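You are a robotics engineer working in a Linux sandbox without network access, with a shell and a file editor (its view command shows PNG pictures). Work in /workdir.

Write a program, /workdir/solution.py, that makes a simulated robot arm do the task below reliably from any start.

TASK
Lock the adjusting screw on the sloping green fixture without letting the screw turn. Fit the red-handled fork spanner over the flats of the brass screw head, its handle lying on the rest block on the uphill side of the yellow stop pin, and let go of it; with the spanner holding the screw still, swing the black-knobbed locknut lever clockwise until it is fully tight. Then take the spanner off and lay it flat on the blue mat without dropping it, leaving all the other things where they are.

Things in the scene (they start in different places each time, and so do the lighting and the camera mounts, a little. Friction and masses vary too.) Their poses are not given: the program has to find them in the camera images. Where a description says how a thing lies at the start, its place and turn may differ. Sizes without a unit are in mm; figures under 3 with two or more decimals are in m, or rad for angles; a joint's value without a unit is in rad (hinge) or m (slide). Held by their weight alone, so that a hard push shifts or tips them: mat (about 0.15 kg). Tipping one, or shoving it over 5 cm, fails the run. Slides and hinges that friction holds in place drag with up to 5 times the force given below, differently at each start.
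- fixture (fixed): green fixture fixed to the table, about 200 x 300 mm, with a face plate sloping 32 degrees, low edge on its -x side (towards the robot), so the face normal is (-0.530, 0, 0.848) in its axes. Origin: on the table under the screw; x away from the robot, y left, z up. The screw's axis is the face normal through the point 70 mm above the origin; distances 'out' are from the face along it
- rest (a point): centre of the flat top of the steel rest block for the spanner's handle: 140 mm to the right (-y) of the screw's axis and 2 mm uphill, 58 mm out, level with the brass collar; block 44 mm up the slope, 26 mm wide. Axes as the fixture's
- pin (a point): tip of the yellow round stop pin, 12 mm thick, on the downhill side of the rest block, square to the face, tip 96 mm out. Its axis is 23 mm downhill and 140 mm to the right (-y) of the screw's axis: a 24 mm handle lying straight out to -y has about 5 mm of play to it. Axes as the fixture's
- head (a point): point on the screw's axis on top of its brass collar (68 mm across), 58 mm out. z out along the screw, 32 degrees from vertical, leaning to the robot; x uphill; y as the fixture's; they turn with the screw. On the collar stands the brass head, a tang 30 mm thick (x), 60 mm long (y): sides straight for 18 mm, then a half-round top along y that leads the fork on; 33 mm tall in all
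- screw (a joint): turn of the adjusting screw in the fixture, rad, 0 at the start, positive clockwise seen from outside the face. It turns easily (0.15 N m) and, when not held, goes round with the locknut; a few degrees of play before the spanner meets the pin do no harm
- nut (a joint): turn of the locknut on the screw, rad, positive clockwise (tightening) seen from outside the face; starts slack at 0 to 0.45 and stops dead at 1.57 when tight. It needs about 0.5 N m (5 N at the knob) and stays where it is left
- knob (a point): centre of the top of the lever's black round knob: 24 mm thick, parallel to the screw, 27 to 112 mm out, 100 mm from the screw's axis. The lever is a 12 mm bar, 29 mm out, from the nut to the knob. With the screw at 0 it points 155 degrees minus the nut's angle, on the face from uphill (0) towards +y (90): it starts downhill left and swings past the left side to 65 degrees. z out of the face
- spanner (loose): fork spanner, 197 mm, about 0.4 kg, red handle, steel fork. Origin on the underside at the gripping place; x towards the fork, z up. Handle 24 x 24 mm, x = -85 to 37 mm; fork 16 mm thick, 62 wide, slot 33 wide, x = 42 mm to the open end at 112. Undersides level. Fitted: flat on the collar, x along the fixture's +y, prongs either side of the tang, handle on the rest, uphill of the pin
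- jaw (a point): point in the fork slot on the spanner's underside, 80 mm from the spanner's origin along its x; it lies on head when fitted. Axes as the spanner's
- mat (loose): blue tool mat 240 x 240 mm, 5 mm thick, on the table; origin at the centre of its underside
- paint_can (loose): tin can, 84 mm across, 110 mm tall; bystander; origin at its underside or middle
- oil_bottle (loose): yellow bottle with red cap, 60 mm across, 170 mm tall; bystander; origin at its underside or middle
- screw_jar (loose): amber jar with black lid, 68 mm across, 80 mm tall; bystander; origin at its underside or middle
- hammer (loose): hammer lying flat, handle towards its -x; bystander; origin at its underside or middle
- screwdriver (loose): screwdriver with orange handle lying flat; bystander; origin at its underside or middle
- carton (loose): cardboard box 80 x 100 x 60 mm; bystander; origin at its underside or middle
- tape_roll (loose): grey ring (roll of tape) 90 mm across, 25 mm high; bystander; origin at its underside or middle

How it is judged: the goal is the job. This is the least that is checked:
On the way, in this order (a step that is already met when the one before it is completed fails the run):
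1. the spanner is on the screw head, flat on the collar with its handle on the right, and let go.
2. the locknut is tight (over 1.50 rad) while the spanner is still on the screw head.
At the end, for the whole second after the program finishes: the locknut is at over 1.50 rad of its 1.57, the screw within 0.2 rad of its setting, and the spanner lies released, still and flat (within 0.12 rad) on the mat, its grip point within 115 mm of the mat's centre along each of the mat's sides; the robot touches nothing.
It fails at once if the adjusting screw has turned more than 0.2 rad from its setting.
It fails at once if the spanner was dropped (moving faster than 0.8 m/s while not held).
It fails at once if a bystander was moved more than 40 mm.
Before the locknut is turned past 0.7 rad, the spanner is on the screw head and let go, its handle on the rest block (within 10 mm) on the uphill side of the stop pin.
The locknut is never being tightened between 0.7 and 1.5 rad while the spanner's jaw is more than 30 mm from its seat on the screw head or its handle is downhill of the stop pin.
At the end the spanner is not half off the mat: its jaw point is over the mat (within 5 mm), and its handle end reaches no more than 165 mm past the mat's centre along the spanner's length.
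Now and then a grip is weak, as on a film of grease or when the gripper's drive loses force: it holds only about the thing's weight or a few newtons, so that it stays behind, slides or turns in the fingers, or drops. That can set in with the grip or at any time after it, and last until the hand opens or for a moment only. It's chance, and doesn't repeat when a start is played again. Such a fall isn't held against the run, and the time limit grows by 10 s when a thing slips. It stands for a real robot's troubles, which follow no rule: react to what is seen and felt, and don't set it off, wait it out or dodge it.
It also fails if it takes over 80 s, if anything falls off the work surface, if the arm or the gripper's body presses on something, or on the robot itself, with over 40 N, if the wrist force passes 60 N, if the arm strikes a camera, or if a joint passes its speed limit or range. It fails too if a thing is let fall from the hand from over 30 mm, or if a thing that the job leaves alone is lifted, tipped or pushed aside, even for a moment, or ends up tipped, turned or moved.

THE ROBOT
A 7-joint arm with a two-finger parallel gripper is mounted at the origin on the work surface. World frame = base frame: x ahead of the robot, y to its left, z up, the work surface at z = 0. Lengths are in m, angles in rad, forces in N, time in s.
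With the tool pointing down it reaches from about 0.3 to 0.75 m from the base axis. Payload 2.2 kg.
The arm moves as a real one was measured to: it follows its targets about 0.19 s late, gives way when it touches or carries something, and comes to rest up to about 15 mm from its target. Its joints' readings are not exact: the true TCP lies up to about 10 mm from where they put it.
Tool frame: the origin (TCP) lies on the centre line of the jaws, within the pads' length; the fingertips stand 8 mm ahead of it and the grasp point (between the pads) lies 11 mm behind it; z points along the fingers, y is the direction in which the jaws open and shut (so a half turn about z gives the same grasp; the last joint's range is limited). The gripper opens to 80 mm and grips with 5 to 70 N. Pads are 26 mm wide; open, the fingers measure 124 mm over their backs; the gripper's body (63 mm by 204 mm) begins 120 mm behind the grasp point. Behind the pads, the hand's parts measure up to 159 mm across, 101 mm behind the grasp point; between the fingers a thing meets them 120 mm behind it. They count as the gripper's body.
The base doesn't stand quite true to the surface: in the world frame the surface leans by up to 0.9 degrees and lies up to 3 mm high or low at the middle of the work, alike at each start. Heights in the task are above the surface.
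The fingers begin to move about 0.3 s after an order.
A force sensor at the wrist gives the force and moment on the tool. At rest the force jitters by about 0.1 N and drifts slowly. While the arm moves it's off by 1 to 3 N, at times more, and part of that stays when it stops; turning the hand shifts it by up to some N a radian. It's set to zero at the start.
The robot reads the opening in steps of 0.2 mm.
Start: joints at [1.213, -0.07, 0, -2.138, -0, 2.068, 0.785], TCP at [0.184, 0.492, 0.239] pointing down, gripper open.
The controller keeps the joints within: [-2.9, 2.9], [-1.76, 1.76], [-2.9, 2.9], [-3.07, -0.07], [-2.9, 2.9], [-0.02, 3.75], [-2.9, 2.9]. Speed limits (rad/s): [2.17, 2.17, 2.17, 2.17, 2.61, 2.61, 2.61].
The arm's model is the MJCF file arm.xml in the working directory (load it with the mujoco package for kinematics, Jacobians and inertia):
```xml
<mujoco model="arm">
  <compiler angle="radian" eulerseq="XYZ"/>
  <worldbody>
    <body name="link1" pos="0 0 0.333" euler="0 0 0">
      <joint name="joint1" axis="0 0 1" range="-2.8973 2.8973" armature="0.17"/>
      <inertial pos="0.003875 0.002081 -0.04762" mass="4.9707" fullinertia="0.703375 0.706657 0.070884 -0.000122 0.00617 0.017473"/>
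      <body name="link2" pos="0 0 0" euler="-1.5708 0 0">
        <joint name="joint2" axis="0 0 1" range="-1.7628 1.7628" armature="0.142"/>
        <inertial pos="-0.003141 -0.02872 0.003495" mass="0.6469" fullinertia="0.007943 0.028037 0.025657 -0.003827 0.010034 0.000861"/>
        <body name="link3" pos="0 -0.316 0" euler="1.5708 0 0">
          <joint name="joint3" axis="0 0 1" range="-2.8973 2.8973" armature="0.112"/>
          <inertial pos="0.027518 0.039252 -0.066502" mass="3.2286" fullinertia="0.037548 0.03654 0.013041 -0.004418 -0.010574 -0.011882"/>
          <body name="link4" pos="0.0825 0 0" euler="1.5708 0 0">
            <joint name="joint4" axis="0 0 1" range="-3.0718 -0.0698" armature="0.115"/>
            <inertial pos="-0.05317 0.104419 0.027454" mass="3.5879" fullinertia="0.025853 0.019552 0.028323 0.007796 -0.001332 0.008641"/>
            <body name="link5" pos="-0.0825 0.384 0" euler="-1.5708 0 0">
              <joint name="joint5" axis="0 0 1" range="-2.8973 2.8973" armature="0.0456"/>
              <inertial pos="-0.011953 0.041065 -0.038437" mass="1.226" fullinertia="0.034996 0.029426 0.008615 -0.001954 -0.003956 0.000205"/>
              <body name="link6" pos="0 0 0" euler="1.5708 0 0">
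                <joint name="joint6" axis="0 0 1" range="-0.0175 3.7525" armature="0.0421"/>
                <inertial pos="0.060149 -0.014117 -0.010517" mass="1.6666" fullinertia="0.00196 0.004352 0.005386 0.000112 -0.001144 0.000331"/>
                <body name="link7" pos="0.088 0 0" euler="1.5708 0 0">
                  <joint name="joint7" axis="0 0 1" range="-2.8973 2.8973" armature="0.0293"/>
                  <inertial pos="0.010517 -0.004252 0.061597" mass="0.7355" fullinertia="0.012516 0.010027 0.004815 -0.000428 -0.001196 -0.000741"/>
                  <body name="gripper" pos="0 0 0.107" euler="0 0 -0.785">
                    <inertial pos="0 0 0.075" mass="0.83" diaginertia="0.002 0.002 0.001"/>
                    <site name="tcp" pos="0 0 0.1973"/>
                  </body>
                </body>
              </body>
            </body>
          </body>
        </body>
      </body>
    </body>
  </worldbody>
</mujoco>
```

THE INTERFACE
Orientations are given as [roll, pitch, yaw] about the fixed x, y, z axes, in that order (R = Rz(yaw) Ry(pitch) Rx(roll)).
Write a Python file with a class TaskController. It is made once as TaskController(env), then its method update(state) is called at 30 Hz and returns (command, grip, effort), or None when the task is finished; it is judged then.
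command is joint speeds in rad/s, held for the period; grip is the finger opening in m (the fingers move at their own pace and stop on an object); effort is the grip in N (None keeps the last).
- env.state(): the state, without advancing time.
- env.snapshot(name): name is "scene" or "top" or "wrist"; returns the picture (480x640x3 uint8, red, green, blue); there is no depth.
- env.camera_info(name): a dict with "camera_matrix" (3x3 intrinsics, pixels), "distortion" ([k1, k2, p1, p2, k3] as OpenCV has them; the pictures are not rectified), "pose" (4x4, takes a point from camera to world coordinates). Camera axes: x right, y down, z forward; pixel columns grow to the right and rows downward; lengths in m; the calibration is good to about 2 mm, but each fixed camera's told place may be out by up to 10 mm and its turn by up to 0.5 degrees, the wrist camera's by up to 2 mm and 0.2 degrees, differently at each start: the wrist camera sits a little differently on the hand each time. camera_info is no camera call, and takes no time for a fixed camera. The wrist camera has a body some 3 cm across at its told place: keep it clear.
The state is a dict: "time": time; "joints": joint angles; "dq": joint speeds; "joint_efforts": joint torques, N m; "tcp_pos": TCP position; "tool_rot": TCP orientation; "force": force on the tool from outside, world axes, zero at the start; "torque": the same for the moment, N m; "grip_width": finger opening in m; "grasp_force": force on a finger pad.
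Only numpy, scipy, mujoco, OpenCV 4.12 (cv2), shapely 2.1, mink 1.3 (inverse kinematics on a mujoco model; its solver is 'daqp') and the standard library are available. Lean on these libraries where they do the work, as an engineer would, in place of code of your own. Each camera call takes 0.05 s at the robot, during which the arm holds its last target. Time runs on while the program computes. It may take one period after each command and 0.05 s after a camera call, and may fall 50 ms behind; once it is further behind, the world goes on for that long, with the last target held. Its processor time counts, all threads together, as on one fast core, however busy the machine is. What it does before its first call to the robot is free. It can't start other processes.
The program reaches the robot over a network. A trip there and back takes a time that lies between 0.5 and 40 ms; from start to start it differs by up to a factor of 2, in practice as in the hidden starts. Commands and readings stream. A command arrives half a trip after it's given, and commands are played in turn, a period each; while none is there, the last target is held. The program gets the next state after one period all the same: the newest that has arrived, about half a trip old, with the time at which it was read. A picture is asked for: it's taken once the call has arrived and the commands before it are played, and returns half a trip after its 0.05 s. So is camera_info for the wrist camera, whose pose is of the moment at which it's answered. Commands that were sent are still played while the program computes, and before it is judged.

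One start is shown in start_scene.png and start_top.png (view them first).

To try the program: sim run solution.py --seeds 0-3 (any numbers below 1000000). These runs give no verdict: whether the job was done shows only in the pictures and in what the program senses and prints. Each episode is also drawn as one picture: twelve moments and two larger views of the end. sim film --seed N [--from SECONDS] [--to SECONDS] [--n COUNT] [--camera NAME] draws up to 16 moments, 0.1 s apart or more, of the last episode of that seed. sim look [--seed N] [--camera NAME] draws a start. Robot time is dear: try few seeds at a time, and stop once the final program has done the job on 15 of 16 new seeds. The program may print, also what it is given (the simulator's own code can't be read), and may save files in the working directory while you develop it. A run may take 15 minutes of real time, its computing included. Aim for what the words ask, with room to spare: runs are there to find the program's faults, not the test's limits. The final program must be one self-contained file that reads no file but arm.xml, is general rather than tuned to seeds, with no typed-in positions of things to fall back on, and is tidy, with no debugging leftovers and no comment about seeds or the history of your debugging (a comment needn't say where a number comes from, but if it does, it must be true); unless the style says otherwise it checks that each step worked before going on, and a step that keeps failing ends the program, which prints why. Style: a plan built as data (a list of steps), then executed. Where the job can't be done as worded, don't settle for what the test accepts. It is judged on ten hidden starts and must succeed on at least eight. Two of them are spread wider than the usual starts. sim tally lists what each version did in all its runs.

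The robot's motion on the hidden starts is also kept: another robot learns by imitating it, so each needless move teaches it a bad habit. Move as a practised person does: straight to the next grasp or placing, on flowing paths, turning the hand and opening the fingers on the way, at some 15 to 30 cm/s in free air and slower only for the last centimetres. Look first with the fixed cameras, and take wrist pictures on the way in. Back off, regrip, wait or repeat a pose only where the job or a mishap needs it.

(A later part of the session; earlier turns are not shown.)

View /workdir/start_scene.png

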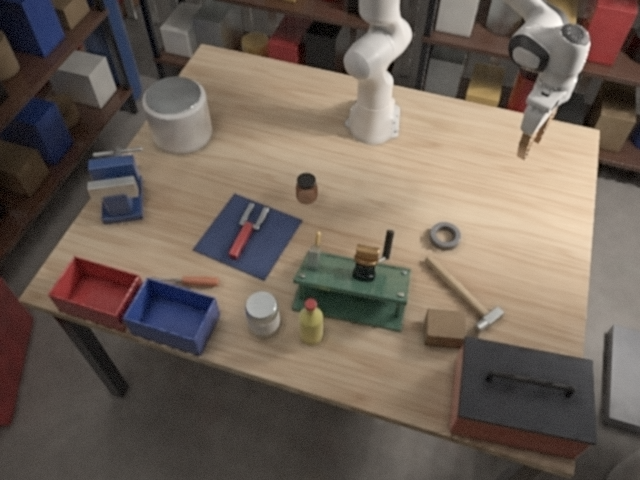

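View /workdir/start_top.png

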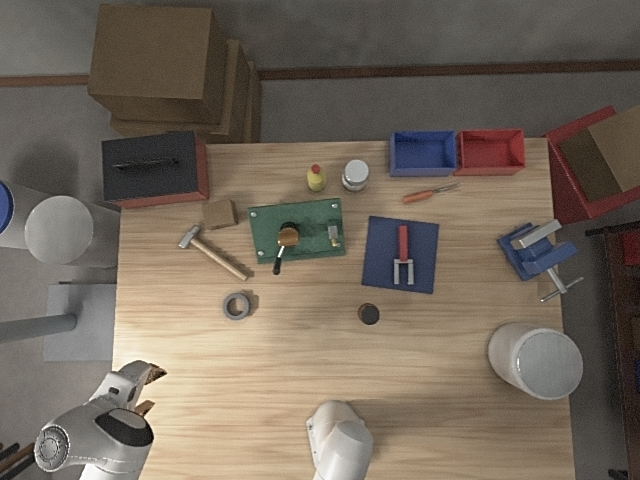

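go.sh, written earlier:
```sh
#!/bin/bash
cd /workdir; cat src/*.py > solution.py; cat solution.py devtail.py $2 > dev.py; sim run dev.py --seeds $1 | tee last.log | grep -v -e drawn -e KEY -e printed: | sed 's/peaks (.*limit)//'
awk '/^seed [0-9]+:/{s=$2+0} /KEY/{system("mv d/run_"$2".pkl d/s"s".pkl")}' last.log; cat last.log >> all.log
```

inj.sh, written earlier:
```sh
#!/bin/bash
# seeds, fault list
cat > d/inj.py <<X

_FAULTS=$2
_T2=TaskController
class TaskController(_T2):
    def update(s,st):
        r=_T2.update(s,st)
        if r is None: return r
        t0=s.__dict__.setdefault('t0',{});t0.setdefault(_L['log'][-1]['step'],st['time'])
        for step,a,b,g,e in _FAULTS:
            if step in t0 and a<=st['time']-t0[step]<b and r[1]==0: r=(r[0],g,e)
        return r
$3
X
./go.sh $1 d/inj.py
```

```bash
cd /workdir && cat go.sh summ.py inj.sh && cat src/*.py > solution.py && wc solution.py && cat src/0_head.py src/1_vision.py src/2_find.py
```

```bash
cd /workdir && cat src/3_arm.py src/5_plan.py
```

```bash
cd /workdir && cat src/4_job.py
```

```text
#!/bin/bash
cd /workdir; cat src/*.py > solution.py; cat solution.py devtail.py $2 > dev.py; sim run dev.py --seeds $1 | tee last.log | grep -v -e drawn -e KEY -e printed: | sed 's/peaks (.*limit)//'
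awk '/^seed [0-9]+:/{s=$2+0} /KEY/{system("mv d/run_"$2".pkl d/s"s".pkl")}' last.log; cat last.log >> all.log
from util import *
import sys
for s in sys.argv[1:]:
    L=load(s);B=bestfits(L);l=L['log'];o={}
    for x in l: o[x['step'][:9]]=max(o.get(x['step'][:9],0),round(float(np.linalg.norm(x['force']))))
    print('seed',s,'F',wsix(B[0][3])[[0,1,5]],'minsup',{n:round(float(min(f[5] for f in B if f[1][0]==n)),2) for n in 'fms'},{k:v for k,v in o.items() if v>7})
    for a,b in zip(l,l[1:]):
        if a['in_hand'] is not None and b['in_hand'] is None:
            P=a['fixture']@FACE@shift(0,-.08,.058)@turn(z=np.pi/2) if a['step'][0]=='f' else a['mat']@shift(z=.005)
            print('   rel',a['step'][:3],six(relative(P,b['spanner']))[:3] if a['step'][0]!='f' else six(relative(P,b['spanner'])),'inhand',six(a['in_hand'])[[0,2,4]],end='')
    T=[x for x in l if x['step']=='return_to_spanner']
    if T:
        i=[id(x) for x in l].index(id(T[-1]));print('  lever hand %.1f seen %.1f'%(np.degrees(T[-1]['lever']),np.degrees(l[i+1]['lever'])),end='')
    print()
#!/bin/bash
# seeds, fault list
cat > d/inj.py <<X

_FAULTS=$2
_T2=TaskController
class TaskController(_T2):
    def update(s,st):
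        r=_T2.update(s,st)
        if r is None: return r
        t0=s.__dict__.setdefault('t0',{});t0.setdefault(_L['log'][-1]['step'],st['time'])
        for step,a,b,g,e in _FAULTS:
            if step in t0 and a<=st['time']-t0[step]<b and r[1]==0: r=(r[0],g,e)
        return r
$3
X
./go.sh $1 d/inj.py
 1184  5949 54308 solution.py
"""Lock an adjusting screw: hold it with a fork spanner, tighten its locknut, put the spanner away.

Things are found by fitting the outlines of simple solid models to the pictures: roughly with the
top camera, then finely with the wrist camera on the way in. The job is the list PLAN at the end of
the file. Each of its steps is a generator that yields one joint-speed command per period.
"""
from collections import Counter, deque, namedtuple
from functools import partial
from itertools import product

import cv2
import mink
import mujoco
import numpy as np
from scipy.optimize import approx_fprime

cv2.setNumThreads(1)

PERIOD = 1 / 30
UP = np.array([0.0, 0.0, 1.0])


# ---------------------------------------------------------------------------------------------
# Frames (4x4 matrices) and the shapes of the things
# ---------------------------------------------------------------------------------------------

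def shift(x=0.0, y=0.0, z=0.0):
    frame = np.eye(4)
    frame[:3, 3] = x, y, z
    return frame


def turn(x=0.0, y=0.0, z=0.0):
    """Frame turned by the rotation vector (x, y, z)."""
    frame = np.eye(4)
    frame[:3, :3] = cv2.Rodrigues(np.array([x, y, z], float))[0]
    return frame


def relative(base, frame):
    return np.linalg.solve(base, frame)


def transform(frame, points):
    return points @ frame[:3, :3].T + frame[:3, 3]


def heading(frame):
    return np.arctan2(frame[1, 0], frame[0, 0])


def tilt(frame):
    return np.arccos(np.clip(frame[2, 2], -1, 1))


def wrap(angle):
    return (angle + np.pi) % (2 * np.pi) - np.pi


def box(xs, ys, zs):
    """Corners of a box given by its extents in mm."""
    return np.array([(x, y, z) for x in xs for y in ys for z in zs]) / 1000


def cylinder(radius, zs, x=0, y=0):
    """Rim points of an upright cylinder, sizes in mm."""
    angles = np.linspace(0, 2 * np.pi, 24, endpoint=False)
    return np.array([(x + radius * np.cos(a), y + radius * np.sin(a), z)
                     for z in zs for a in angles]) / 1000


def placed(frame, parts):
    return [(colour, transform(frame, points)) for colour, points in parts]


# The face frame lies on the face plate at the screw's axis: x uphill, y left, z out.
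SLOPE = np.radians(32)
FACE = shift(z=0.070) @ turn(y=-SLOPE)
COLLAR_OUT = 0.058
KNOB_RADIUS = 0.100
LEVER_SLACK = np.radians(155)
LEVER_TIGHT = np.radians(65)
REST_RADIUS = 0.140
JAW = 0.080
SLOT_PLAY = 0.05
SPANNER_ENDS = (-0.085, 0.112)
HANDLE_MIDDLE = -0.024
SPANNER_MIDDLE = np.mean(SPANNER_ENDS)
MAT_SIDE = 0.240
MAT_TOP = 0.005

# A model is a list of convex parts, (colour, corner points), listed from the lowest upwards.
# Parts without a colour only hide what lies behind them.
BASE = [("green", box((-94.5, 105), (-175, 124.5), (0, 12)))]
PLATE = [("green", box((-90, 90), (-175, 124.5), (-14, 0))),
         (None, cylinder(32, (0, 40))),
         (None, box((-20, 24), (-153, -127), (0, 58))),
         (None, cylinder(6, (0, 96), -23, -140))]
LEVER = [("steel", cylinder(6, (30, 100), 29)[:, ::-1])]
KNOB = [(None, cylinder(12, (27, 90), 100)), ("black", cylinder(11.5, (90, 112), 100))]
HEAD = [("brass", cylinder(34, (50, 58))),
        ("brass", np.vstack([box((-15, 15), (-30, 30), (58,)),
                             cylinder(15, (-30, 30), 0, 76)[:, [0, 2, 1]]]))]
# The fork's sides mirror their surroundings, so only its top faces count as steel.
FORK = [((42, 112), (16.5, 31)), ((42, 112), (-31, -16.5)), ((28, 42), (-31, 31))]
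SPANNER = ([(None, box(xs, ys, (0, 15.5))) for xs, ys in FORK]
           + [("steel", box(xs, ys, (15.5,))) for xs, ys in FORK]
           + [("red", np.vstack([box((-85, 28), (-12, 12), (0,)), box((-85, 37), (-12, 12), (16, 24))]))])
OVERTURNED = ([(None, box(xs, ys, (8, 23.5))) for xs, ys in FORK]
              + [("steel", box(xs, ys, (23.5,))) for xs, ys in FORK]
              + [("red", np.vstack([box((-85, 26), (-12, 12), (0,)), box((-85, 33), (-12, 12), (24,))]))])
MAT = [("blue", box((-120, 120), (-120, 120), (0, 5)))]


def fixture_model(frame, lever, screw=0.0):
    """The fixture with its lever and screw at these angles (anticlockwise from uphill)."""
    face = frame @ FACE
    arm = face @ turn(z=lever)
    return (placed(frame, BASE) + placed(face, PLATE) + placed(arm, LEVER)
            + placed(face @ turn(z=screw), HEAD) + placed(arm, KNOB))


def spanner_model(frame):
    return placed(frame, SPANNER)


def overturned_model(frame):
    """The spanner lying on its back."""
    return placed(frame, OVERTURNED)


def mat_model(frame):
    return placed(frame, MAT)


def finger_model(hand, opening):
    """Two wedges a little larger than the fingers."""
    inner = 500 * opening - 2
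    wedge = np.vstack([box((-13, 13), (inner, inner + 7), (-11,)),
                       box((-18, 18), (inner, inner + 36), (85,))])
    return placed(hand, [(None, wedge), (None, wedge * (1, -1, 1))])


# ---------------------------------------------------------------------------------------------
# Vision
# ---------------------------------------------------------------------------------------------

def has_colour(pixels, colour):
    """Classify RGB pixels by the ratios of their channels, which shading leaves alone."""
    logs = np.log(pixels.astype(np.float32) + 4)
    rg, gb = logs[..., 0] - logs[..., 1], logs[..., 1] - logs[..., 2]
    green = (rg < -0.02) & (gb > 0.04) & (gb - rg > 0.12)
    if colour == "green":
        return green
    if colour == "blue":
        return (gb < -0.05) & (rg + gb < -0.07)
    if colour == "red":
        return (rg > 0.24) & (gb < 0.35 * rg)
    if colour == "brass":
        return (gb > 0.24) & (rg > 0) & (rg < 1.2 * gb)
    grey = (rg > -0.09) & (rg < 0.15) & (abs(gb) < 0.13) & (rg + gb > -0.16) & ~green
    return grey & (pixels[..., 1] < 130) if colour == "black" else grey


Fit = namedtuple("Fit", "frame angles support points")


class View:
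    """A rectified picture with its camera's pose and the robot's parts that are in the way."""

    def __init__(self, image, matrix, pose, obstacles=()):
        self.image = cv2.GaussianBlur(image, (0, 0), 0.8)
        self.matrix, self.pose, self.obstacles = matrix, pose, list(obstacles)

    def project(self, points):
        rays = (points - self.pose[:3, 3]) @ self.pose[:3, :3]
        return rays[:, :2] / np.maximum(rays[:, 2:], 0.01) @ self.matrix[:2, :2].T + self.matrix[:2, 2]

    def on_level(self, pixels, height):
        """x and y of the points at this height that are seen at these pixels."""
        rays = np.c_[pixels, np.ones(len(pixels))] @ (self.pose[:3, :3] @ np.linalg.inv(self.matrix)).T
        return self.pose[:2, 3] + rays[:, :2] * (height - self.pose[2, 3]) / rays[:, 2:]

    def colours_at(self, points):
        return cv2.remap(self.image, np.float32(self.project(points))[None], None, cv2.INTER_LINEAR)[0]

    def blobs(self, colour):
        """Pixels of each patch of a colour, the largest first."""
        _, labels, stats, _ = cv2.connectedComponentsWithStats(np.uint8(has_colour(self.image, colour)))
        for label in 1 + np.argsort(-stats[1:, cv2.CC_STAT_AREA]):
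            x, y, width, height, area = stats[label]
            if area > 60:
                yield np.argwhere(labels[y:y + height, x:x + width] == label)[:, ::-1] + (x, y)

    def _outline(self, points):
        pixels = self.project(points)
        order = cv2.convexHull(np.float32(pixels), returnPoints=False)[:, 0]
        return order, pixels[order]

    def _clear_area(self, obstacles):
        clear = np.ones(self.image.shape[:2], np.uint8)
        for _, points in self.obstacles + list(obstacles):
            cv2.fillConvexPoly(clear, np.int32(self._outline(points)[1].round()), 0)
        return cv2.erode(clear, np.ones((9, 9), np.uint8), borderValue=0)

    def _silhouette(self, parts, clear):
        """Points on the model's visible outline: their weights on its corners, normals, colours."""
        owner = np.zeros(self.image.shape[:2], np.uint8)
        corners = np.eye(sum(len(points) for _, points in parts))
        samples, first = [], 0
        for number, (colour, points) in enumerate(parts, 1):
            order, hull = self._outline(points)
            cv2.fillConvexPoly(owner, np.int32(hull.round()), number)
            if colour:
                sides = np.roll(hull, -1, axis=0) - hull
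                lengths = np.linalg.norm(sides, axis=1) + 1e-9
                ends = np.cumsum(lengths)
                along = np.arange(1.0, ends[-1], max(3.0, ends[-1] / 160))
                side = np.searchsorted(ends, along)
                rest = ((ends[side] - along) / lengths[side])[:, None]
                weights = (rest * corners[first + order[side]]
                           + (1 - rest) * corners[first + np.roll(order, -1)[side]])
                normals = sides[side, ::-1] * (1, -1) / lengths[side, None]
                samples.append((weights, normals, np.full(len(side), number)))
            first += len(points)
        weights, normals, numbers = map(np.concatenate, zip(*samples))
        pixels = self.project(weights @ np.vstack([points for _, points in parts]))

        def read(chart, offset):
            return cv2.remap(chart, np.float32(pixels + offset * normals)[None], None, cv2.INTER_NEAREST)[0]

        colours = np.array(["ground"] + [colour or "" for colour, _ in parts])
        beside = read(owner, 2.5)
        visible = ((read(owner, -1.5) == numbers) & (beside < numbers) & (read(clear, 0) > 0)
                   & (colours[beside] != colours[numbers]) & (colours[beside] != ""))
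        return weights[visible], normals[visible], colours[numbers[visible]]

    def _edges(self, pixels, normals, colours, clear, reach):
        """How far along each normal the part's colour ends in the picture, and if it does."""
        offsets = np.arange(-reach - 3, reach + 4)
        grid = np.float32(pixels[:, None] + offsets[:, None] * normals[:, None])
        profiles = cv2.remap(self.image, grid, None, cv2.INTER_LINEAR).astype(np.float32)
        inside = np.zeros(grid.shape[:2], np.float32)
        for colour in set(colours):
            inside[colours == colour] = has_colour(profiles[colours == colour], colour)
        ending = cv2.filter2D(inside, -1, np.float32([[1, 1, 1, 1, 0, -1, -1, -1, -1]]) / 4)
        ending *= (ending > 0.4) * cv2.remap(clear, grid, None, cv2.INTER_NEAREST)
        contrast = np.linalg.norm(np.gradient(profiles, axis=1), axis=2)
        merit = (ending * contrast * np.exp(-0.5 * (offsets / reach) ** 2))[:, 3:-3]
        around = merit.argmax(axis=1)[:, None] + np.arange(1, 6)
        peak = np.take_along_axis(contrast, around, axis=1) ** 4 + 1e-9
        return (offsets[around] * peak).sum(axis=1) / peak.sum(axis=1), merit.max(axis=1) > 1.5

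    def align(self, parts, obstacles=()):
        """The shift across the line of sight that best lays the parts' colours on the picture's."""
        step, margin = 4, 28
        small = self.image[::step, ::step]
        clear = self._clear_area(obstacles)[::step, ::step]
        owner = np.zeros(np.add(clear.shape, 2 * margin), np.uint8)
        for number, (_, points) in enumerate(parts, 1):
            cv2.fillConvexPoly(owner, np.int32(np.round(self._outline(points)[1] / step + margin)), number)
        colours = np.array([""] + [colour or "" for colour, _ in parts])
        mismatch = sum(cv2.matchTemplate(np.float32(colours == colour)[owner],
                                         np.float32(clear * (0.5 - has_colour(small, colour))), cv2.TM_CCORR)
                       for colour in set(colours) - {""})
        offsets = margin - np.indices(mismatch.shape).reshape(2, -1)[::-1].T
        offset = offsets[np.argmin(mismatch.ravel() + 0.03 * (offsets ** 2).sum(axis=1))]
        middle = np.mean([points.mean(axis=0) for _, points in parts], axis=0)
        depth = (middle - self.pose[:3, 3]) @ self.pose[:3, 2]
        return shift(*self.pose[:3, :2] @ offset * step * depth / self.matrix[0, 0])

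    def fit(self, model, frame, spread, reaches, angles=(), obstacles=()):
        """Move model(frame, *angles) until its outline lies on the picture's edges.

        spread is the doubt in the guess: shifts and turns in its own axes, then the angles.
        reaches are the search distances in pixels, one for each round.
        The support returned is the share of the outline's visible points that found their edge.
        """
        spread = np.array(spread)
        clear = self._clear_area(obstacles)

        def state(change):
            step = change * spread
            return frame @ shift(*step[:3]) @ turn(*step[3:6]), *(np.array(angles) + step[6:])

        def corners(change):
            return np.vstack([points for _, points in model(*state(change))])

        change = np.zeros(len(spread))
        for reach in reaches:
            weights, normals, colours = self._silhouette(model(*state(change)), clear)
            if len(weights) < 20:
                return Fit(frame, angles, 0.0, 0)
            gaps, found = self._edges(self.project(weights @ corners(change)), normals, colours, clear, reach)
            slopes = approx_fprime(
                change, lambda c: (self.project(weights @ corners(c)) * normals).sum(axis=1), 1e-3)
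            wanted, misses = gaps + slopes @ change, gaps
            for scale in np.geomspace(reach, max(0.8, reach / 8), 6):
                trusted = slopes.T * found / (1 + (misses / scale) ** 2) ** 2 / 6
                change = np.linalg.solve(trusted @ slopes + np.eye(len(change)), trusted @ wanted)
                misses = wanted - slopes @ change
        fitted, *fitted_angles = state(change)
        return Fit(fitted, fitted_angles, np.mean(found & (abs(misses) < 2)), len(found))


# Doubts in a guessed pose: shifts along and turns about its own x, y and z.
ON_TABLE = (0.02, 0.02, 0.002, 0.002, 0.002, 0.2)
FIRST_SIGHT = (0.015, 0.015, 0.01, 0.03, 0.03, 0.05)
SEEN_BEFORE = (0.005, 0.005, 0.004, 0.008, 0.008, 0.015)
LYING_FLAT = (0.01, 0.01, 0.005, 0.004, 0.004, 0.08)
IN_FINGERS = (0.008, 0.002, 0.005, 0.004, 0.05, 0.02)
ANYHOW = (0.02, 0.02, 0.02, 0.2, 0.2, 0.1)

# Distances in pixels over which edges are sought, round by round.
TOP_REACHES = (6, 4, 3)
WIDE_REACHES = (22, 10, 5, 4)
CLOSE_REACHES = (14, 7, 4)

REACH_OF_ARM = 0.85
LEAST_SUPPORT, GOOD_SUPPORT = 0.5, 0.66


def footprint(view, pixels, height):
    """The rectangle around a patch at a height over the table: frame (x lengthwise), length, width."""
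    centre, (length, width), angle = cv2.minAreaRect(np.float32(view.on_level(pixels, height)))
    if length < width:
        length, width, angle = width, length, angle + 90
    return shift(*centre) @ turn(z=np.radians(angle)), length, width


def within_reach(frame):
    return np.hypot(*frame[:2, 3]) < REACH_OF_ARM


def best(fits, likely=()):
    """The best supported fit, if any is good enough. The likely ones get the benefit of the doubt."""
    rated = [(fit.support, fit) for fit in fits] + [(fit.support + 0.07, fit) for fit in likely]
    _, fit = max(rated, key=lambda pair: pair[0], default=(0, None))
    return fit if fit and fit.support > LEAST_SUPPORT else None


def find_fixture(view):
    """The fixture and its lever's angle, in the top view."""
    for pixels in view.blobs("green"):
        outline, length, width = footprint(view, pixels, 0.07)
        if 0.25 < length < 0.38 and width > 0.12 and within_reach(outline):
            frame = outline @ turn(z=-np.sign(heading(outline)) * np.pi / 2) @ shift(y=0.024)
            frame = view.fit(lambda f: placed(f, BASE) + placed(f @ FACE, PLATE + HEAD),
                             frame, ON_TABLE, TOP_REACHES).frame
            knob = np.linspace((KNOB_RADIUS, 0, 0.04), (KNOB_RADIUS, 0, 0.11), 12)
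            darkest = min(np.arange(LEVER_SLACK - 0.7, LEVER_SLACK + 0.1, 0.02), key=lambda angle:
                          view.colours_at(transform(frame @ FACE @ turn(z=angle), knob))[:, 1].mean())
            return best([view.fit(fixture_model, frame, ON_TABLE + (0.1,), TOP_REACHES[1:], [darkest])])
    return None


def find_mat(view):
    """The mat, in the top view: the square on the table with the most blue in it and the least around it."""
    cell, radius = 0.006, 32
    xs, ys = np.mgrid[0:REACH_OF_ARM:cell, -REACH_OF_ARM:REACH_OF_ARM:cell]
    pixels = view.project(np.c_[xs.ravel(), ys.ravel(), np.full(xs.size, MAT_TOP)])
    table = cv2.remap(view.image, np.float32(pixels).reshape(*xs.shape, 2), None, cv2.INTER_LINEAR)
    blue = np.float32(has_colour(table, "blue"))
    u, v = cell * np.mgrid[-radius:radius + 1, -radius:radius + 1]

    def match(angle):
        out = np.maximum(abs(u * np.cos(angle) + v * np.sin(angle)), abs(v * np.cos(angle) - u * np.sin(angle)))
        scores = cv2.filter2D(blue, -1, 2.0 * (out < MAT_SIDE / 2) - (out < MAT_SIDE / 2 + 0.015))
        return scores.max(), xs.flat[scores.argmax()], ys.flat[scores.argmax()], angle

    _, x, y, angle = max(map(match, np.radians(np.arange(0, 90, 7.5))))
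    return best([view.fit(mat_model, shift(x, y) @ turn(z=angle), ON_TABLE, (10,) + TOP_REACHES)])


def find_spanner(view):
    """The spanner lying flat, in the top view."""
    fits = []
    for pixels in view.blobs("red"):
        handle, length, width = footprint(view, pixels, 0.025)
        if 0.09 < length < 0.16 and 0.012 < width < 0.045 and within_reach(handle):
            fits += [view.fit(spanner_model, handle @ turn(z=way) @ shift(-HANDLE_MIDDLE, 0, MAT_TOP),
                              ON_TABLE, TOP_REACHES[1:]) for way in (0, np.pi)]
    return best(fits)


def find_handle(view):
    """The middle of the spanner's handle, however it lies, roughly, in the top view."""
    for pixels in view.blobs("red"):
        handle, length, width = footprint(view, pixels, 0.04)
        if 0.06 < length < 0.16 and 0.012 < width < 0.05 and within_reach(handle):
            return handle
    return None


def fit_flat_spanner(view, guess):
    return view.fit(spanner_model, view.align(spanner_model(guess)) @ guess, LYING_FLAT, CLOSE_REACHES)


def well_in_view(fits):
    return [fit for fit in fits if fit.points > 140]


def find_fallen_spanner(view, surfaces):
    """The spanner in a wrist view from well above: flat on one of these frames, or leaning anyhow."""
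    fits = []
    for pixels in view.blobs("red"):
        for height in (0.02, 0.06, 0.10, 0.14):
            handle, length, width = footprint(view, pixels, height)
            if not (0.07 < length < 0.14 and 0.015 < width < 0.045 and within_reach(handle)):
                continue
            for way, pitch, roll in product((0, np.pi), (-0.5, 0, 0.5), (-0.55, 0, 0.55)):
                guess = (handle @ shift(z=height) @ turn(z=way) @ turn(y=pitch) @ turn(x=roll)
                         @ shift(-HANDLE_MIDDLE, 0, -0.016))
                fits.append(view.fit(spanner_model, guess, ANYHOW, (16, 8)))
    fits = sorted(well_in_view(fits), key=lambda fit: -fit.support)
    fits = [view.fit(spanner_model, fit.frame, ANYHOW, (10, 6, 4, 3)) for fit in fits[:6]]
    guesses = list(surfaces)
    for surface, fit in product(surfaces, fits[:3]):
        lying = relative(surface, fit.frame)
        guesses.append(surface @ shift(*lying[:2, 3]) @ turn(z=heading(lying)))
    return best(well_in_view(fits), likely=well_in_view(fit_flat_spanner(view, guess) for guess in guesses))
```

```text
# ---------------------------------------------------------------------------------------------
# Motion
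# ---------------------------------------------------------------------------------------------

# The hand frame is the tool frame turned over about x, so that its z points back up the fingers.
OVER = turn(x=np.pi)


def bearing(frame):
    return np.arctan2(frame[1, 3], frame[0, 3])


def twist(hand):
    """About how far from the middle of its range the last joint must turn for this hand frame."""
    return wrap(heading(hand) - bearing(hand) - np.pi / 4)


class Kinematics:
    TRAVEL_COSTS = np.array([1, 1, 1, 1, 0.8, 0.8, 0.5])
    MARGINS = np.array([0.3, 0.3, 1.6, 0.12, 1.1, 0.25, 0.1])

    def __init__(self):
        model = mujoco.MjModel.from_xml_path("arm.xml")
        self.range = model.jnt_range.T + [[0.02], [-0.02]]
        self.configuration = mink.Configuration(model)
        self.tool_task = mink.FrameTask("tcp", "site", position_cost=1.0, orientation_cost=0.3)
        self.limits = [mink.ConfigurationLimit(model, min_distance_from_limits=0.05)]

    def hand(self, joints):
        self.configuration.update(joints)
        return self.configuration.get_transform_frame_to_world("tcp", "site").as_matrix() @ OVER

    def jacobian(self, joints):
        axes = (self.hand(joints) @ OVER)[:3, :3]
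        return axes @ self.configuration.get_frame_jacobian("tcp", "site")[:3]

    def solve(self, hand, start, loosely=False):
        """Joint angles near start for a hand frame. Loosely: little heed to the hand's orientation."""
        self.configuration.update(np.clip(start, *self.range))
        self.tool_task.set_target(mink.SE3.from_matrix(hand @ OVER))
        self.tool_task.set_orientation_cost(0.06 if loosely else 0.3)
        for _ in range(2 if loosely else 12):
            error = np.linalg.norm(self.tool_task.cost * self.tool_task.compute_error(self.configuration))
            if error < 2e-4:
                break
            step = mink.solve_ik(self.configuration, [self.tool_task], 1.0, "daqp", limits=self.limits,
                                 damping=3e-3 if loosely else 1e-4 + 0.3 * error ** 2)
            self.configuration.integrate_inplace(step, 1.0)
        return self.configuration.q

    def posture(self, start, hands):
        """The least effort of passing through the hand frames, and the joint angles at the first.

        Square to the slope the arm is close to two singularities, and the nearest solution
        may wind the wrist into its limits later on.
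        """
        def effort(guess):
            path = [start, self.solve(hands[0], guess)]
            for hand in hands[1:]:
                path.append(self.solve(hand, path[-1]))
            path = np.array(path)
            moves = np.linalg.norm(np.diff(path, axis=0) * self.TRAVEL_COSTS, axis=1)
            excess = path - np.clip(path, self.range[0] + self.MARGINS, self.range[1] - self.MARGINS)
            miss = sum(np.linalg.norm(self.hand(joints) - hand) for joints, hand in zip(path[1:], hands))
            return (moves[0] + 2 * moves[1:].sum() + 0.3 * (path[-1, [2, 4]] ** 2).sum()
                    + 10 * abs(excess[1:]).sum() + 50 * miss), path[1]

        guesses = [start] + [
            (bearing(hands[0]) - elbow, 0.1, elbow, -2.5, 0.0, wrist, -twist(hands[0]))
            for elbow in (-0.9, -0.4, 0.0, 0.4, 0.9) for wrist in ((2.6, 3.4) if tilt(hands[0]) > 0.42 else (2.6,))]
        return min(map(effort, guesses), key=lambda result: result[0])


def recall(history, time):
    """Interpolate a history of (time, vector, ...) records."""
    times, *series = zip(*history)
    return [np.array([np.interp(time, times, values) for values in np.transpose(vectors)]) for vectors in series]


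Waypoint = namedtuple("Waypoint", "joints hand speed")


class Arm:
    """Carries the hand along a route of waypoints, making up for the joints' friction and sag.

    A lead point runs along the route at a steady speed; the reference is a moving average of it,
    which rounds off corners, starts and stops, and lets the route be changed at any time.
    """

    SPEED_LIMITS = np.array([2.17] * 4 + [2.61] * 3)
    # The joints trail their targets by LAG seconds, by DRAG times their speeds, and by STICTION.
    LAG = 0.22
    DRAG = np.array([[14, 0, -28, 0, 0, 0, 0],
                     [0, 90, 0, 29, 0, 0, 0],
                     [-23, 0, 8, 0, 0, 0, 0],
                     [0, 64, 0, 39, 0, -9, 0],
                     [0, 0, 0, 0, 17, 0, 0],
                     [0, 37, 0, -66, 0, -14, 0],
                     [0, 0, 0, 0, -13, 0, 27]]) / 1000
    STICTION = np.array([10, 11, 8, 12, 25, 18, 21]) / 1000
    STIFFNESS = np.array([400, 240, 260, 240, 85, 200, 50])
    SMOOTHING = np.hanning(15)[1:-1] / np.hanning(15).sum()

    def __init__(self, state):
        self.kinematics = Kinematics()
        self.target = np.array(state["joints"])
        self.friction = np.zeros(7)
        self.sag = np.zeros(7)
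        self.adapting = True
        self.sent = deque([(state["time"], self.target, np.zeros(7), self.target)], maxlen=14)
        self.readings = deque(maxlen=8)
        self.route = deque()
        self.trail = deque(maxlen=len(self.SMOOTHING))
        self.sense(state)
        self.stop()

    def sense(self, state):
        self.state = state
        self.readings.append((state["time"], np.array(state["joints"])))
        self.hand = self.kinematics.hand(state["joints"])

    def hand_when(self, time):
        return self.kinematics.hand(*recall(self.readings, time))

    @property
    def goal(self):
        return self.route[-1] if self.route else Waypoint(self.lead, self.kinematics.hand(self.lead), 0.0)

    @property
    def route_done(self):
        return not self.route and np.array_equal(self.trail[1], self.lead)

    def go(self, hand, speed):
        """Add a short straight leg to the route."""
        self._add_leg(Waypoint(self.kinematics.solve(hand, self.goal.joints), hand, speed), 0.0)

    def travel(self, hand, speed, arch, then):
        """Add a leg through free air, bowed upwards by arch, ending well set for the frames to come."""
        _, joints = self.kinematics.posture(self.goal.joints, [hand, *then])
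        self._add_leg(Waypoint(joints, hand, speed), arch)

    def _add_leg(self, end, arch):
        start = self.goal
        gap = end.hand[:3, 3] - start.hand[:3, 3]
        rotation = cv2.Rodrigues(relative(start.hand, end.hand)[:3, :3])[0].ravel()
        for share in np.linspace(0, 1, 2 + int(np.linalg.norm(gap) / 0.03))[1:-1]:
            joints = start.joints + share * (end.joints - start.joints)
            hand = self.kinematics.hand(joints) if arch else start.hand @ turn(*share * rotation)
            hand[:3, 3] = start.hand[:3, 3] + share * gap + 4 * arch * share * (1 - share) * UP
            self.route.append(Waypoint(self.kinematics.solve(hand, joints, loosely=arch > 0), hand, end.speed))
        self.route.append(end)

    def correct(self, hand, speed):
        """Move what is left of the route so that it ends at this frame."""
        change = hand @ np.linalg.inv(self.goal.hand)
        rest = list(self.route) or [self.goal._replace(speed=speed)]
        self.route.clear()
        for point in rest:
            moved = hand if point is rest[-1] else change @ self.kinematics.hand(point.joints)
            self.route.append(Waypoint(self.kinematics.solve(moved, point.joints), moved, point.speed))

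    def coast(self):
        """Give up the route and slow down to rest."""
        self.route.clear()

    def stop(self):
        """Give up the route and stay where the hand is now."""
        self.route.clear()
        self.lead = self.reference = np.array(self.state["joints"])
        self.trail.extend([self.lead] * self.trail.maxlen)

    def _advance(self):
        """Move the lead point and the reference on by a period; returns the reference's speeds."""
        time_left = PERIOD
        while self.route and time_left > 0:
            point = self.route[0]
            gap = point.joints - self.lead
            distance = np.linalg.norm((self.kinematics.hand(point.joints) - self.kinematics.hand(self.lead))[:3, 3])
            duration = max(distance / point.speed, *abs(gap) / (0.68 * self.SPEED_LIMITS))
            if duration <= time_left:
                self.lead = self.route.popleft().joints
            else:
                self.lead = self.lead + gap * time_left / duration
            time_left -= duration
        self.trail.append(self.lead)
        before, self.reference = self.reference, self.SMOOTHING @ self.trail
        return (self.reference - before) / PERIOD

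    def command(self):
        """Joint speeds for this period."""
        speeds = self._advance()
        now, joints, rates = self.state["time"], self.state["joints"], self.state["dq"]
        due, due_rates, asked = recall(self.sent, now - self.LAG)
        aim = self.reference + self.sag
        drive = speeds
        if self.adapting:
            self.sag += 0.055 * (asked - joints - self.sag) / (1 + (rates ** 2 + speeds ** 2) / 0.4)
            aim += 0.5 * (due - joints) + 0.035 * (due_rates - rates)
            drive = speeds + 2 * (due - joints)
        self.friction = np.clip(self.friction + np.clip(8 * drive, -0.35, 0.35), -1, 1)
        allowance = self.friction * self.STICTION + self.DRAG @ speeds
        wanted = np.clip(aim + allowance, *self.kinematics.range)
        command = np.clip((wanted - self.target) / PERIOD, -0.82 * self.SPEED_LIMITS, 0.82 * self.SPEED_LIMITS)
        self.target = self.target + command * PERIOD
        self.sent.append((now, self.reference, speeds, self.target - allowance))
        return command

    def relax(self, sag):
        """Stop, and yield the commands that ease off the push. The sag stays as given until adapting is set."""
        self.stop()
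        self.adapting = False
        for eased in np.linspace(self.sag, sag, 6):
            self.sag = eased
            yield self.command()

    def push(self, force):
        """Add this much to the force with which the hand presses on what it touches."""
        self.sag += self.kinematics.jacobian(self.state["joints"]).T @ force / self.STIFFNESS


# ---------------------------------------------------------------------------------------------
# The plan
# ---------------------------------------------------------------------------------------------

Step = namedtuple("Step", "name action")

SURVEY = [Step("survey the table", Job.survey)]
REACH = [Step("reach for the spanner", Job.reach_for_spanner)]
FIT = [Step("grasp the spanner", Job.grasp_spanner),
       Step("lift the spanner", Job.lift_spanner),
       Step("carry it to the screw", Job.carry_to_screw),
       Step("fit it on the head and let go", Job.fit_spanner)]
LOCK = [Step("reach for the knob, checking the spanner's seat", Job.reach_for_knob),
        Step("tighten the locknut", Job.tighten_nut),
        Step("return to the spanner, checking the lever", Job.return_to_spanner)]
CLEAR = [Step("grasp the spanner again", Job.grasp_spanner),
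         Step("take the spanner off", Job.lift_spanner),
         Step("lay it on the mat", Job.lay_on_mat)]
FINISH = [Step("withdraw, checking how it lies", Job.withdraw)]
RECOVER = [Step("free the hand", Job.put_down),
           Step("find the spanner again", Job.find_spanner_again)]

PLAN = SURVEY + REACH + FIT + LOCK + CLEAR + FINISH


def remaining_plan(job):
    """The steps still needed once the spanner has been found again."""
    if job.tight:
        return ([] if job.is_put_away() else REACH + CLEAR) + FINISH
    return ([] if job.is_fitted() else REACH + FIT) + LOCK + CLEAR + FINISH


def execute(plan, job):
    """Run the steps in turn, yielding their commands."""
    failures = Counter()
    while plan:
        step, *plan = plan
        try:
            yield from step.action(job)
        except Mishap as mishap:
            failures[step] += 1
            print(f"{job.time:.1f} s, {step.name}: {mishap}")
            if failures[step] == TRIES or isinstance(mishap, DeadEnd):
                print("Giving up: this step can't be done.")
                job.arm.coast()
                while not job.arm.route_done:
                    yield job.arm.command()
                return
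            plan = PLAN if step in SURVEY else RECOVER
        else:
            if step is RECOVER[-1]:
                plan = remaining_plan(job)
    print("The locknut is tight and the spanner lies on the mat" + (", but on its back." if job.overturned else "."))


class TaskController:
    def __init__(self, env):
        self.job = Job(env)
        self.commands = execute(PLAN, self.job)

    def update(self, state):
        self.job.sense(state)
        command = next(self.commands, None)
        return None if command is None else (command, self.job.opening, self.job.effort)
```

```text
# ---------------------------------------------------------------------------------------------
# The job
# ---------------------------------------------------------------------------------------------

class Mishap(Exception):
    """A step didn't work; the message says how."""


class DeadEnd(Mishap):
    """A mishap that another try can't put right."""


TRAVEL, APPROACH, CLOSING_IN, TOUCH = 0.28, 0.16, 0.07, 0.017
OPEN = 0.056
SPANNER_EFFORT, KNOB_EFFORT, LIGHT_EFFORT = 60, 50, 10
SPANNER_WEIGHT = 4.0
EMPTY_WIDTH = 0.009
HOLDING_WIDTHS = (0.017, 0.029)
SPANNER_GRIP = shift(0.006, 0, 0.013)
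KNOB_GRIP = shift(KNOB_RADIUS, 0, 0.082)
EASY_TWIST = 2.72
MOST_PITCH = 0.4
PICTURE_AGE = 0.05
TRIES = 4


def pitch(frame):
    return np.arctan2(-frame[2, 0], frame[0, 0])


class Job:
    """What is known of the scene, and the steps that the plan is made of."""

    def __init__(self, env):
        self.env = env
        self.arm = Arm(env.state())
        self.opening, self.effort = self.width, SPANNER_EFFORT
        self.cameras = {name: env.camera_info(name) for name in ("top", "wrist")}
        self.mount = relative(self.arm.hand, self.cameras["wrist"]["pose"])
        self.home = self.arm.hand
        self.drift_moments = np.diag([1.0, 1.0, 1.0, 1.0, 0.0])
        self.fixture = self.lever = self.mat = self.spanner = None
        self.seen_close = False  # whether the wrist camera has corrected the top camera yet
        self.in_hand = None  # the spanner's frame in the hand's, while it is held
        self.rested = None  # where it last lay
        self.has_fallen = self.overturned = self.tight = False
        self.overtwist = 0.0  # by how much gripping it would pass the last joint's easy range
        self.knob_lean = 0.0

    # Senses

    def sense(self, state):
        before = self.arm.hand
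        self.arm.sense(state)
        if self.in_hand is not None:
            self.spanner = self.arm.hand @ self.in_hand
        if self.distance(before) > 0.12 * PERIOD:
            # At speed the hand is in free air: learn the force sensor's offset, which turns with it.
            rows = np.c_[(self.arm.hand - self.home)[:3, :3], UP * (self.in_hand is not None), state["force"]]
            self.drift_moments += rows.T @ rows

    @property
    def force(self):
        offset = np.linalg.solve(self.drift_moments[:4, :4], self.drift_moments[:4, 4])[:3]
        return self.arm.state["force"] - (self.arm.hand - self.home)[:3, :3] @ offset

    @property
    def width(self):
        return self.arm.state["grip_width"]

    @property
    def time(self):
        return self.arm.state["time"]

    def look(self, name):
        camera = self.cameras[name]
        image = self.env.snapshot(name)
        self.arm.sense(self.env.state())
        image = cv2.undistort(image, camera["camera_matrix"], camera["distortion"])
        if name != "wrist":
            return View(image, camera["camera_matrix"], camera["pose"])
        hand = self.arm.hand_when(self.time - PICTURE_AGE)
        return View(image, camera["camera_matrix"], hand @ self.mount, finger_model(hand, self.width))

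    def see_fixture(self, view, spread):
        hidden = spanner_model(self.spanner)
        guess = view.align(fixture_model(self.fixture, self.lever), hidden) @ self.fixture
        fit = best([view.fit(fixture_model, guess, spread + (0.1,), WIDE_REACHES, [self.lever], hidden)])
        if fit is None:
            raise Mishap("the fixture isn't seen where it should be")
        self.fixture, (self.lever,) = fit.frame, fit.angles

    def see_mat(self, view, hidden=()):
        guess = view.align(mat_model(self.mat), hidden) @ self.mat
        fit = view.fit(mat_model, guess, FIRST_SIGHT, WIDE_REACHES, obstacles=hidden)
        if fit.support > 0.75:
            self.mat = fit.frame

    def see_spanner(self, view, guess):
        flat = fit_flat_spanner(view, guess)
        others = [] if flat.support > GOOD_SUPPORT else [view.fit(spanner_model, flat.frame, ANYHOW, WIDE_REACHES)]
        fit = best(others, likely=[flat])
        if fit is None:
            raise Mishap("the spanner isn't seen where it should be")
        self.spanner = fit.frame

    def see_which_side_up(self, view):
        upright, overturned = (view.fit(model, self.spanner, FIRST_SIGHT, CLOSE_REACHES)
                               for model in (spanner_model, overturned_model))
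        self.overturned = overturned.support > upright.support + 0.01
        if self.overturned:
            self.spanner = overturned.frame
            if not self.tight:
                raise DeadEnd("the spanner has fallen on its back and can't be fitted flat")

    def see_grip(self, view):
        """Measure how the spanner lies in the fingers, where it may have slid or turned."""
        hand = view.pose @ np.linalg.inv(self.mount)
        as_before = view.fit(spanner_model, hand @ self.in_hand, IN_FINGERS, CLOSE_REACHES)
        others = [] if as_before.support > GOOD_SUPPORT else [
            view.fit(spanner_model, hand @ turn(y=angle) @ self.in_hand, IN_FINGERS, (40,) + WIDE_REACHES)
            for angle in np.arange(-0.8, 1.5, 0.2)]
        fit = best(others, likely=[as_before])
        if fit is None:
            raise Mishap("the spanner isn't seen in the fingers")
        self.spanner, self.in_hand = fit.frame, relative(hand, fit.frame)

    def see_fitted(self):
        view = self.look("wrist")
        self.see_spanner(view, self.seat)
        self.see_fixture(view, SEEN_BEFORE)
        if not self.is_fitted():
            raise Mishap("the spanner isn't on its seat")

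    # Places and states

    @property
    def seat(self):
        """The spanner's frame when it is fitted."""
        return self.fixture @ FACE @ shift(0, -JAW, COLLAR_OUT) @ turn(z=np.pi / 2)

    def is_fitted(self):
        lying = relative(self.seat, self.spanner)
        points = np.array([(JAW, 0, 0), (JAW - REST_RADIUS, 0, 0)])
        jaw_miss, rest_miss = np.linalg.norm(transform(lying, points) - points, axis=1)
        return self.in_hand is None and jaw_miss < 0.009 and rest_miss < 0.012 and tilt(lying) < 0.1

    def is_put_away(self):
        lying = relative(self.mat, self.spanner)
        corners = np.vstack([points for _, points in spanner_model(lying)])
        return self.in_hand is None and abs(corners[:, :2]).max() < MAT_SIDE / 2 and tilt(lying) < 0.1

    def distance(self, frame):
        return np.linalg.norm(frame[:3, 3] - self.arm.hand[:3, 3])

    def off_face(self, hand, distance):
        return shift(*distance * self.seat[:3, 2]) @ hand

    def spanner_grip(self, height=0.0):
        """The hand's frame over the spanner. Where the last joint's range runs out, leaning the hand helps."""
        lean = -0.5 * self.overtwist
        return (self.spanner @ SPANNER_GRIP @ shift(z=height + 0.01 * abs(lean))
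                @ turn(z=-4 * height * self.overtwist) @ turn(y=lean))

    def knob_grip(self, lever, height=0.0, lean=None):
        lean = self.knob_lean if lean is None else lean
        return self.fixture @ FACE @ turn(z=lever) @ shift(z=height) @ KNOB_GRIP @ turn(y=-lean)

    def holding_at(self, spanner, height=0.0):
        """The hand's frame that holds the spanner at a height over the given frame."""
        return spanner @ shift(z=height) @ np.linalg.inv(self.in_hand)

    # Moves

    def until(self, condition, timeout=8.0, easing_to=None):
        """Follow the route until the condition holds; returns whether it did in time.

        With easing_to, the hand gives way until that is the force on it.
        """
        end = self.time + timeout
        while not condition():
            if self.time > end:
                return False
            if easing_to is not None:
                self.arm.push(5 * PERIOD * np.clip(self.force - easing_to, -10, 10))
            yield self.arm.command()
            if self.in_hand is not None and self.width < EMPTY_WIDTH:
                self.in_hand = None
                raise Mishap("the spanner slipped out of the fingers")
        return True

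    def fly(self, condition):
        """Follow the route through what should be free air until the condition holds."""
        free = self.force
        yield from self.until(lambda: condition() or np.linalg.norm(self.force - free) > 25)
        if not condition():
            self.arm.stop()
            raise Mishap("the hand is held up on its way")

    def come_within(self, distance, frame):
        yield from self.fly(lambda: self.distance(frame) < distance or self.arm.route_done)

    def close_on(self, thing, effort):
        """Finish the route and grip. The order goes out early, as the fingers are slow to start."""
        free = self.force

        def blocked():
            return (self.force - free) @ self.arm.hand[:3, 2] > 7

        yield from self.until(lambda: self.arm.route_done or blocked())
        if blocked():
            self.arm.stop()
            raise Mishap(f"the fingers met something on the way to the {thing}")
        self.opening, self.effort = 0.0, effort
        yield from self.until(lambda: self.width < HOLDING_WIDTHS[1] and self.arm.state["grasp_force"] > 15, 1.2)
        self.arm.stop()
        if not HOLDING_WIDTHS[0] < self.width < HOLDING_WIDTHS[1]:
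            raise Mishap(f"the fingers didn't close on the {thing}")

    def set_down(self, place, tolerance=0.016):
        """Lower the spanner until it bears on something. If that is the place, let go and return True."""
        free = self.force
        for height, speed in ((0.012, CLOSING_IN), (0.005, 2 * TOUCH), (-0.012, TOUCH)):
            self.arm.go(self.holding_at(place, height), speed)
        bears = yield from self.until(lambda: (self.force - free) @ place[:3, 2] > 4.5, 5.0)
        self.arm.stop()
        if not bears or relative(place, self.spanner)[2, 3] > tolerance:
            return False
        self.rested = self.spanner
        yield from self.let_go(easing_to=free + SPANNER_WEIGHT * UP)
        return True

    def let_go(self, easing_to=None):
        self.in_hand, self.opening = None, OPEN
        if not (yield from self.until(lambda: self.width > 0.026, 2.0, easing_to)):
            raise Mishap("the fingers don't open")

    def swing_to_stop(self, free):
        """Take the gripped knob round until it stands still under load; returns whether the grip held."""
        for angle in np.arange(self.lever - 0.1, LEVER_TIGHT - 0.6, -0.1):
            self.arm.go(self.knob_grip(angle), 0.09 if angle > LEVER_TIGHT + 0.05 else 0.04)
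        face = self.fixture @ FACE
        recent = deque(maxlen=5)
        drag, end = 0.0, self.time + 9
        while self.time < end and EMPTY_WIDTH < self.width < HOLDING_WIDTHS[1]:
            yield self.arm.command()
            x, y = relative(face, self.arm.hand)[:2, 3]
            before, self.lever = self.lever, np.arctan2(y, x)
            outward, backward = (face @ turn(z=self.lever))[:3, :2].T
            force = self.force - free
            load = force @ backward
            # Turn the push with the lever, and give way to whatever force is across it.
            self.arm.push(load * (self.lever - before) * outward + 4 * PERIOD * (force - load * backward))
            recent.append((self.lever, load))
            angles, loads = np.transpose(recent)
            if self.lever > LEVER_TIGHT + 0.08:
                drag = np.median(loads)
            elif load > drag + 6 and np.ptp(angles) < 0.012:
                return True
            if np.linalg.norm(force) > 42:
                return True
        return False

    # Steps

    def survey(self):
        yield self.arm.command()
        view = self.look("top")
        fits = {"fixture": find_fixture(view), "mat": find_mat(view), "spanner": find_spanner(view)}
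        missing = [name for name, fit in fits.items() if fit is None]
        if missing:
            raise Mishap("can't find the " + " or the ".join(missing))
        self.fixture, self.mat, self.spanner = (fit.frame for fit in fits.values())
        self.lever, = fits["fixture"].angles

    def reach_for_spanner(self):
        self.opening = OPEN
        self.overtwist = twist(self.spanner) - np.clip(twist(self.spanner), -EASY_TWIST, EASY_TWIST)
        height = 0.07 if self.seen_close else 0.15
        self.arm.travel(self.spanner_grip(height), TRAVEL, 0.02, then=[self.spanner_grip()])
        self.arm.go(self.spanner_grip(0.045), APPROACH)
        if not self.seen_close:
            yield from self.come_within(0.16, self.spanner)
            view, from_top = self.look("wrist"), self.mat
            self.see_mat(view)
            self.fixture = shift(*self.mat[:3, 3] - from_top[:3, 3]) @ self.fixture
            self.seen_close = True
            self.see_spanner(view, self.mat @ relative(from_top, self.spanner))
            self.arm.correct(self.spanner_grip(0.03), APPROACH)

    def grasp_spanner(self):
        self.arm.go(self.spanner_grip(), CLOSING_IN)
        yield from self.come_within(0.055, self.spanner_grip())
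        view = self.look("wrist")
        self.see_spanner(view, self.spanner)
        if self.has_fallen:
            self.see_which_side_up(view)
        self.arm.correct(self.spanner_grip(), CLOSING_IN)
        yield from self.close_on("spanner", SPANNER_EFFORT)
        seen = relative(self.arm.hand, self.spanner)
        self.in_hand = shift(seen[0, 3], 0, seen[2, 3]) @ turn(y=pitch(seen))
        self.rested = self.spanner

    def lift_spanner(self):
        start, gripped = self.arm.hand, self.in_hand
        outward = self.rested[:3, 2]
        height = max(0.07, 0.12 - self.rested[2, 3])
        self.arm.push(SPANNER_WEIGHT * UP)
        self.arm.go(shift(*0.025 * outward) @ start, 0.1)
        self.arm.go(shift(*height * outward) @ start, APPROACH)
        yield from self.fly(lambda: self.distance(start) > 0.02)
        self.see_grip(self.look("wrist"))
        slip = relative(gripped, self.in_hand)
        if np.linalg.norm(slip[[0, 2], 3]) > 0.007 or abs(pitch(slip)) > 0.12:
            raise Mishap("the spanner slides in the fingers")

    def line_up(self, spread):
        """Aim the route at the point over the seat where the spanner just clears the pin and the head."""
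        view = self.look("wrist")
        self.see_grip(view)
        if abs(pitch(self.in_hand)) > MOST_PITCH:
            raise Mishap("the spanner has turned in the fingers")
        self.see_fixture(view, spread)
        self.arm.correct(self.holding_at(self.seat, 0.044), CLOSING_IN)

    def carry_to_screw(self):
        self.arm.travel(self.holding_at(self.seat, 0.125), TRAVEL, 0.05, then=[self.holding_at(self.seat)])
        self.arm.go(self.holding_at(self.seat, 0.055), 0.12)
        yield from self.come_within(0.035, self.holding_at(self.seat, 0.105))
        self.line_up(FIRST_SIGHT)

    def fit_spanner(self):
        for _ in range(3):
            yield from self.come_within(0.016, self.arm.goal.hand)
            self.line_up(SEEN_BEFORE)
            if (yield from self.set_down(self.seat, tolerance=0.007)):
                return
            self.arm.go(self.holding_at(self.seat, 0.065), 0.1)
        raise Mishap("the spanner doesn't go down on the collar")

    def reach_for_knob(self):
        over_seat = self.seat @ shift(z=0.08)
        if self.distance(over_seat) > 0.1:
            self.arm.travel(over_seat, TRAVEL, 0.02, then=[])
            yield from self.come_within(0.03, over_seat)
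        start = self.arm.goal.hand
        self.arm.go(self.off_face(start, max(0.0, 0.06 - relative(self.seat, start)[2, 3])), APPROACH)
        sweep = np.linspace(self.lever, LEVER_TIGHT - 0.3, 4)
        self.knob_lean = min((0.0, 0.15, 0.3), key=lambda lean: self.arm.kinematics.posture(
            self.arm.goal.joints, [self.knob_grip(angle, lean=lean) for angle in sweep])[0])
        self.arm.travel(self.knob_grip(self.lever, 0.06), TRAVEL, 0.025, then=map(self.knob_grip, sweep))
        yield from self.fly(lambda: relative(self.seat, self.arm.hand)[2, 3] > 0.055)
        self.see_fitted()
        self.arm.correct(self.knob_grip(self.lever, 0.06), APPROACH)

    def tighten_nut(self):
        self.arm.go(self.knob_grip(self.lever), 0.1)
        yield from self.come_within(0.045, self.knob_grip(self.lever))
        free = self.force
        for _ in range(TRIES):
            yield from self.close_on("knob", KNOB_EFFORT)
            unloaded = self.arm.sag.copy()
            held = yield from self.swing_to_stop(free)
            yield from self.arm.relax(unloaded)
            yield from self.let_go()
            self.arm.adapting = True
            if held:
                return
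            print(f"{self.time:.1f} s: the grip on the knob gave way")
            yield from self.until(lambda: self.width > OPEN - 0.005, 1.0, easing_to=free)
        raise Mishap("the fingers don't hold the knob")

    def return_to_spanner(self):
        self.overtwist = 0.0
        self.arm.go(self.off_face(self.arm.hand, 0.055), APPROACH)
        self.arm.travel(self.spanner_grip(0.085), TRAVEL, 0.02, then=[self.spanner_grip()])
        self.arm.go(self.spanner_grip(0.04), APPROACH)
        yield from self.come_within(0.06, self.spanner_grip(0.07))
        self.see_fitted()
        screw = SLOT_PLAY - heading(relative(self.seat, self.spanner))
        if self.lever + screw > LEVER_TIGHT + 0.05:
            raise Mishap("the locknut isn't tight")
        self.tight = True
        self.arm.correct(self.spanner_grip(0.03), APPROACH)

    def lay_on_mat(self):
        yaw = np.arctan2(-self.spanner[0, 1], self.spanner[1, 1])

        def place():
            return self.mat @ turn(z=yaw - heading(self.mat)) @ shift(-SPANNER_MIDDLE, 0, MAT_TOP)

        def droop():
            """By how much the spanner has turned in the fingers beyond what leaning the hand takes up."""
            return pitch(self.in_hand) - np.clip(pitch(self.in_hand), -MOST_PITCH, MOST_PITCH)

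        def hand(height, share=1.0):
            """The hand's frame with the spanner's lower end at this height and this share of the droop left."""
            end = SPANNER_ENDS[int(droop() > 0)]
            spanner = place() @ shift(end, 0, height) @ turn(y=share * droop()) @ shift(-end)
            return self.holding_at(spanner) @ turn(y=(1 - share) * droop())

        self.arm.travel(hand(0.13), TRAVEL, 0.05, then=[hand(0.0)])
        self.arm.go(hand(0.03), APPROACH)
        yield from self.come_within(0.16, hand(0.0))
        view = self.look("wrist")
        self.see_grip(view)
        self.see_mat(view, spanner_model(self.spanner))
        if droop():
            # Stand it on its lower end, and let it turn back in a light grip on the way down.
            self.arm.coast()
            self.arm.go(hand(0.0), CLOSING_IN)
            yield from self.fly(lambda: self.arm.route_done)
            self.effort = LIGHT_EFFORT
            for share in np.linspace(1, 0, 6)[1:]:
                self.arm.go(hand(0.0, share), CLOSING_IN)
            self.in_hand = turn(y=-droop()) @ self.in_hand
            yield from self.fly(lambda: self.arm.route_done)
            yield from self.let_go()
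        else:
            self.arm.correct(hand(0.03), APPROACH)
            yield from self.come_within(0.06, hand(0.0))
            if not (yield from self.set_down(place())):
                raise Mishap("the spanner doesn't go down on the mat")

    def withdraw(self):
        self.arm.go(shift(z=max(0.0, 0.08 - self.distance(self.spanner))) @ self.arm.hand, APPROACH)
        yield from self.fly(lambda: self.arm.route_done)
        self.see_spanner(self.look("wrist"), self.spanner)
        if not self.is_put_away():
            raise Mishap("the spanner doesn't lie flat on the mat")

    # Recovery

    def put_down(self):
        """Come to rest with an open hand, the spanner put back or on the mat if it was still held."""
        self.arm.coast()
        self.arm.adapting = True
        if self.in_hand is not None and np.linalg.norm(relative(self.rested, self.arm.hand)[:2, 3]) < 0.025:
            self.arm.go(self.holding_at(self.rested, 0.03), APPROACH)
            yield from self.set_down(self.rested)
        if self.in_hand is not None:
            self.arm.go(self.arm.goal.hand @ shift(z=0.05), APPROACH)
            yield from self.lay_on_mat()
        yield from self.let_go()

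    def search_from(self, hand):
        """Rise clear of everything, go to a hand frame, and come to rest there."""
        self.arm.go(self.arm.goal.hand @ shift(z=np.clip(0.2 - self.arm.goal.hand[2, 3], 0, 0.07)), APPROACH)
        self.arm.travel(hand, TRAVEL, 0.02, then=[])
        yield from self.fly(lambda: self.arm.route_done and abs(self.arm.state["dq"]).max() < 0.15)

    def search_around(self, place):
        """Look down on a place, with the hand turned about as it is."""
        turned = np.clip(twist(self.arm.hand), -2.4, 2.4) + bearing(place) + np.pi / 4
        yield from self.search_from(shift(*place[:2, 3], 0.3) @ turn(z=turned) @ shift(-0.035))
        return find_fallen_spanner(self.look("wrist"), [self.mat, self.seat, self.fixture @ FACE])

    def find_spanner_again(self):
        if self.rested is not None and self.distance(self.rested) < 0.2:
            left_behind = fit_flat_spanner(self.look("wrist"), self.rested)
            if well_in_view([left_behind]) and left_behind.support > 0.75:
                self.spanner = left_behind.frame
                return
        self.has_fallen = True
        fit = yield from self.search_around(self.spanner)
        if fit is None:
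            handle = find_handle(self.look("top"))
            if handle is None:
                yield from self.search_from(self.home)
                handle = find_handle(self.look("top"))
            if handle is not None:
                fit = yield from self.search_around(handle)
        if fit is None:
            raise Mishap("can't find the spanner")
        self.spanner = fit.frame
```

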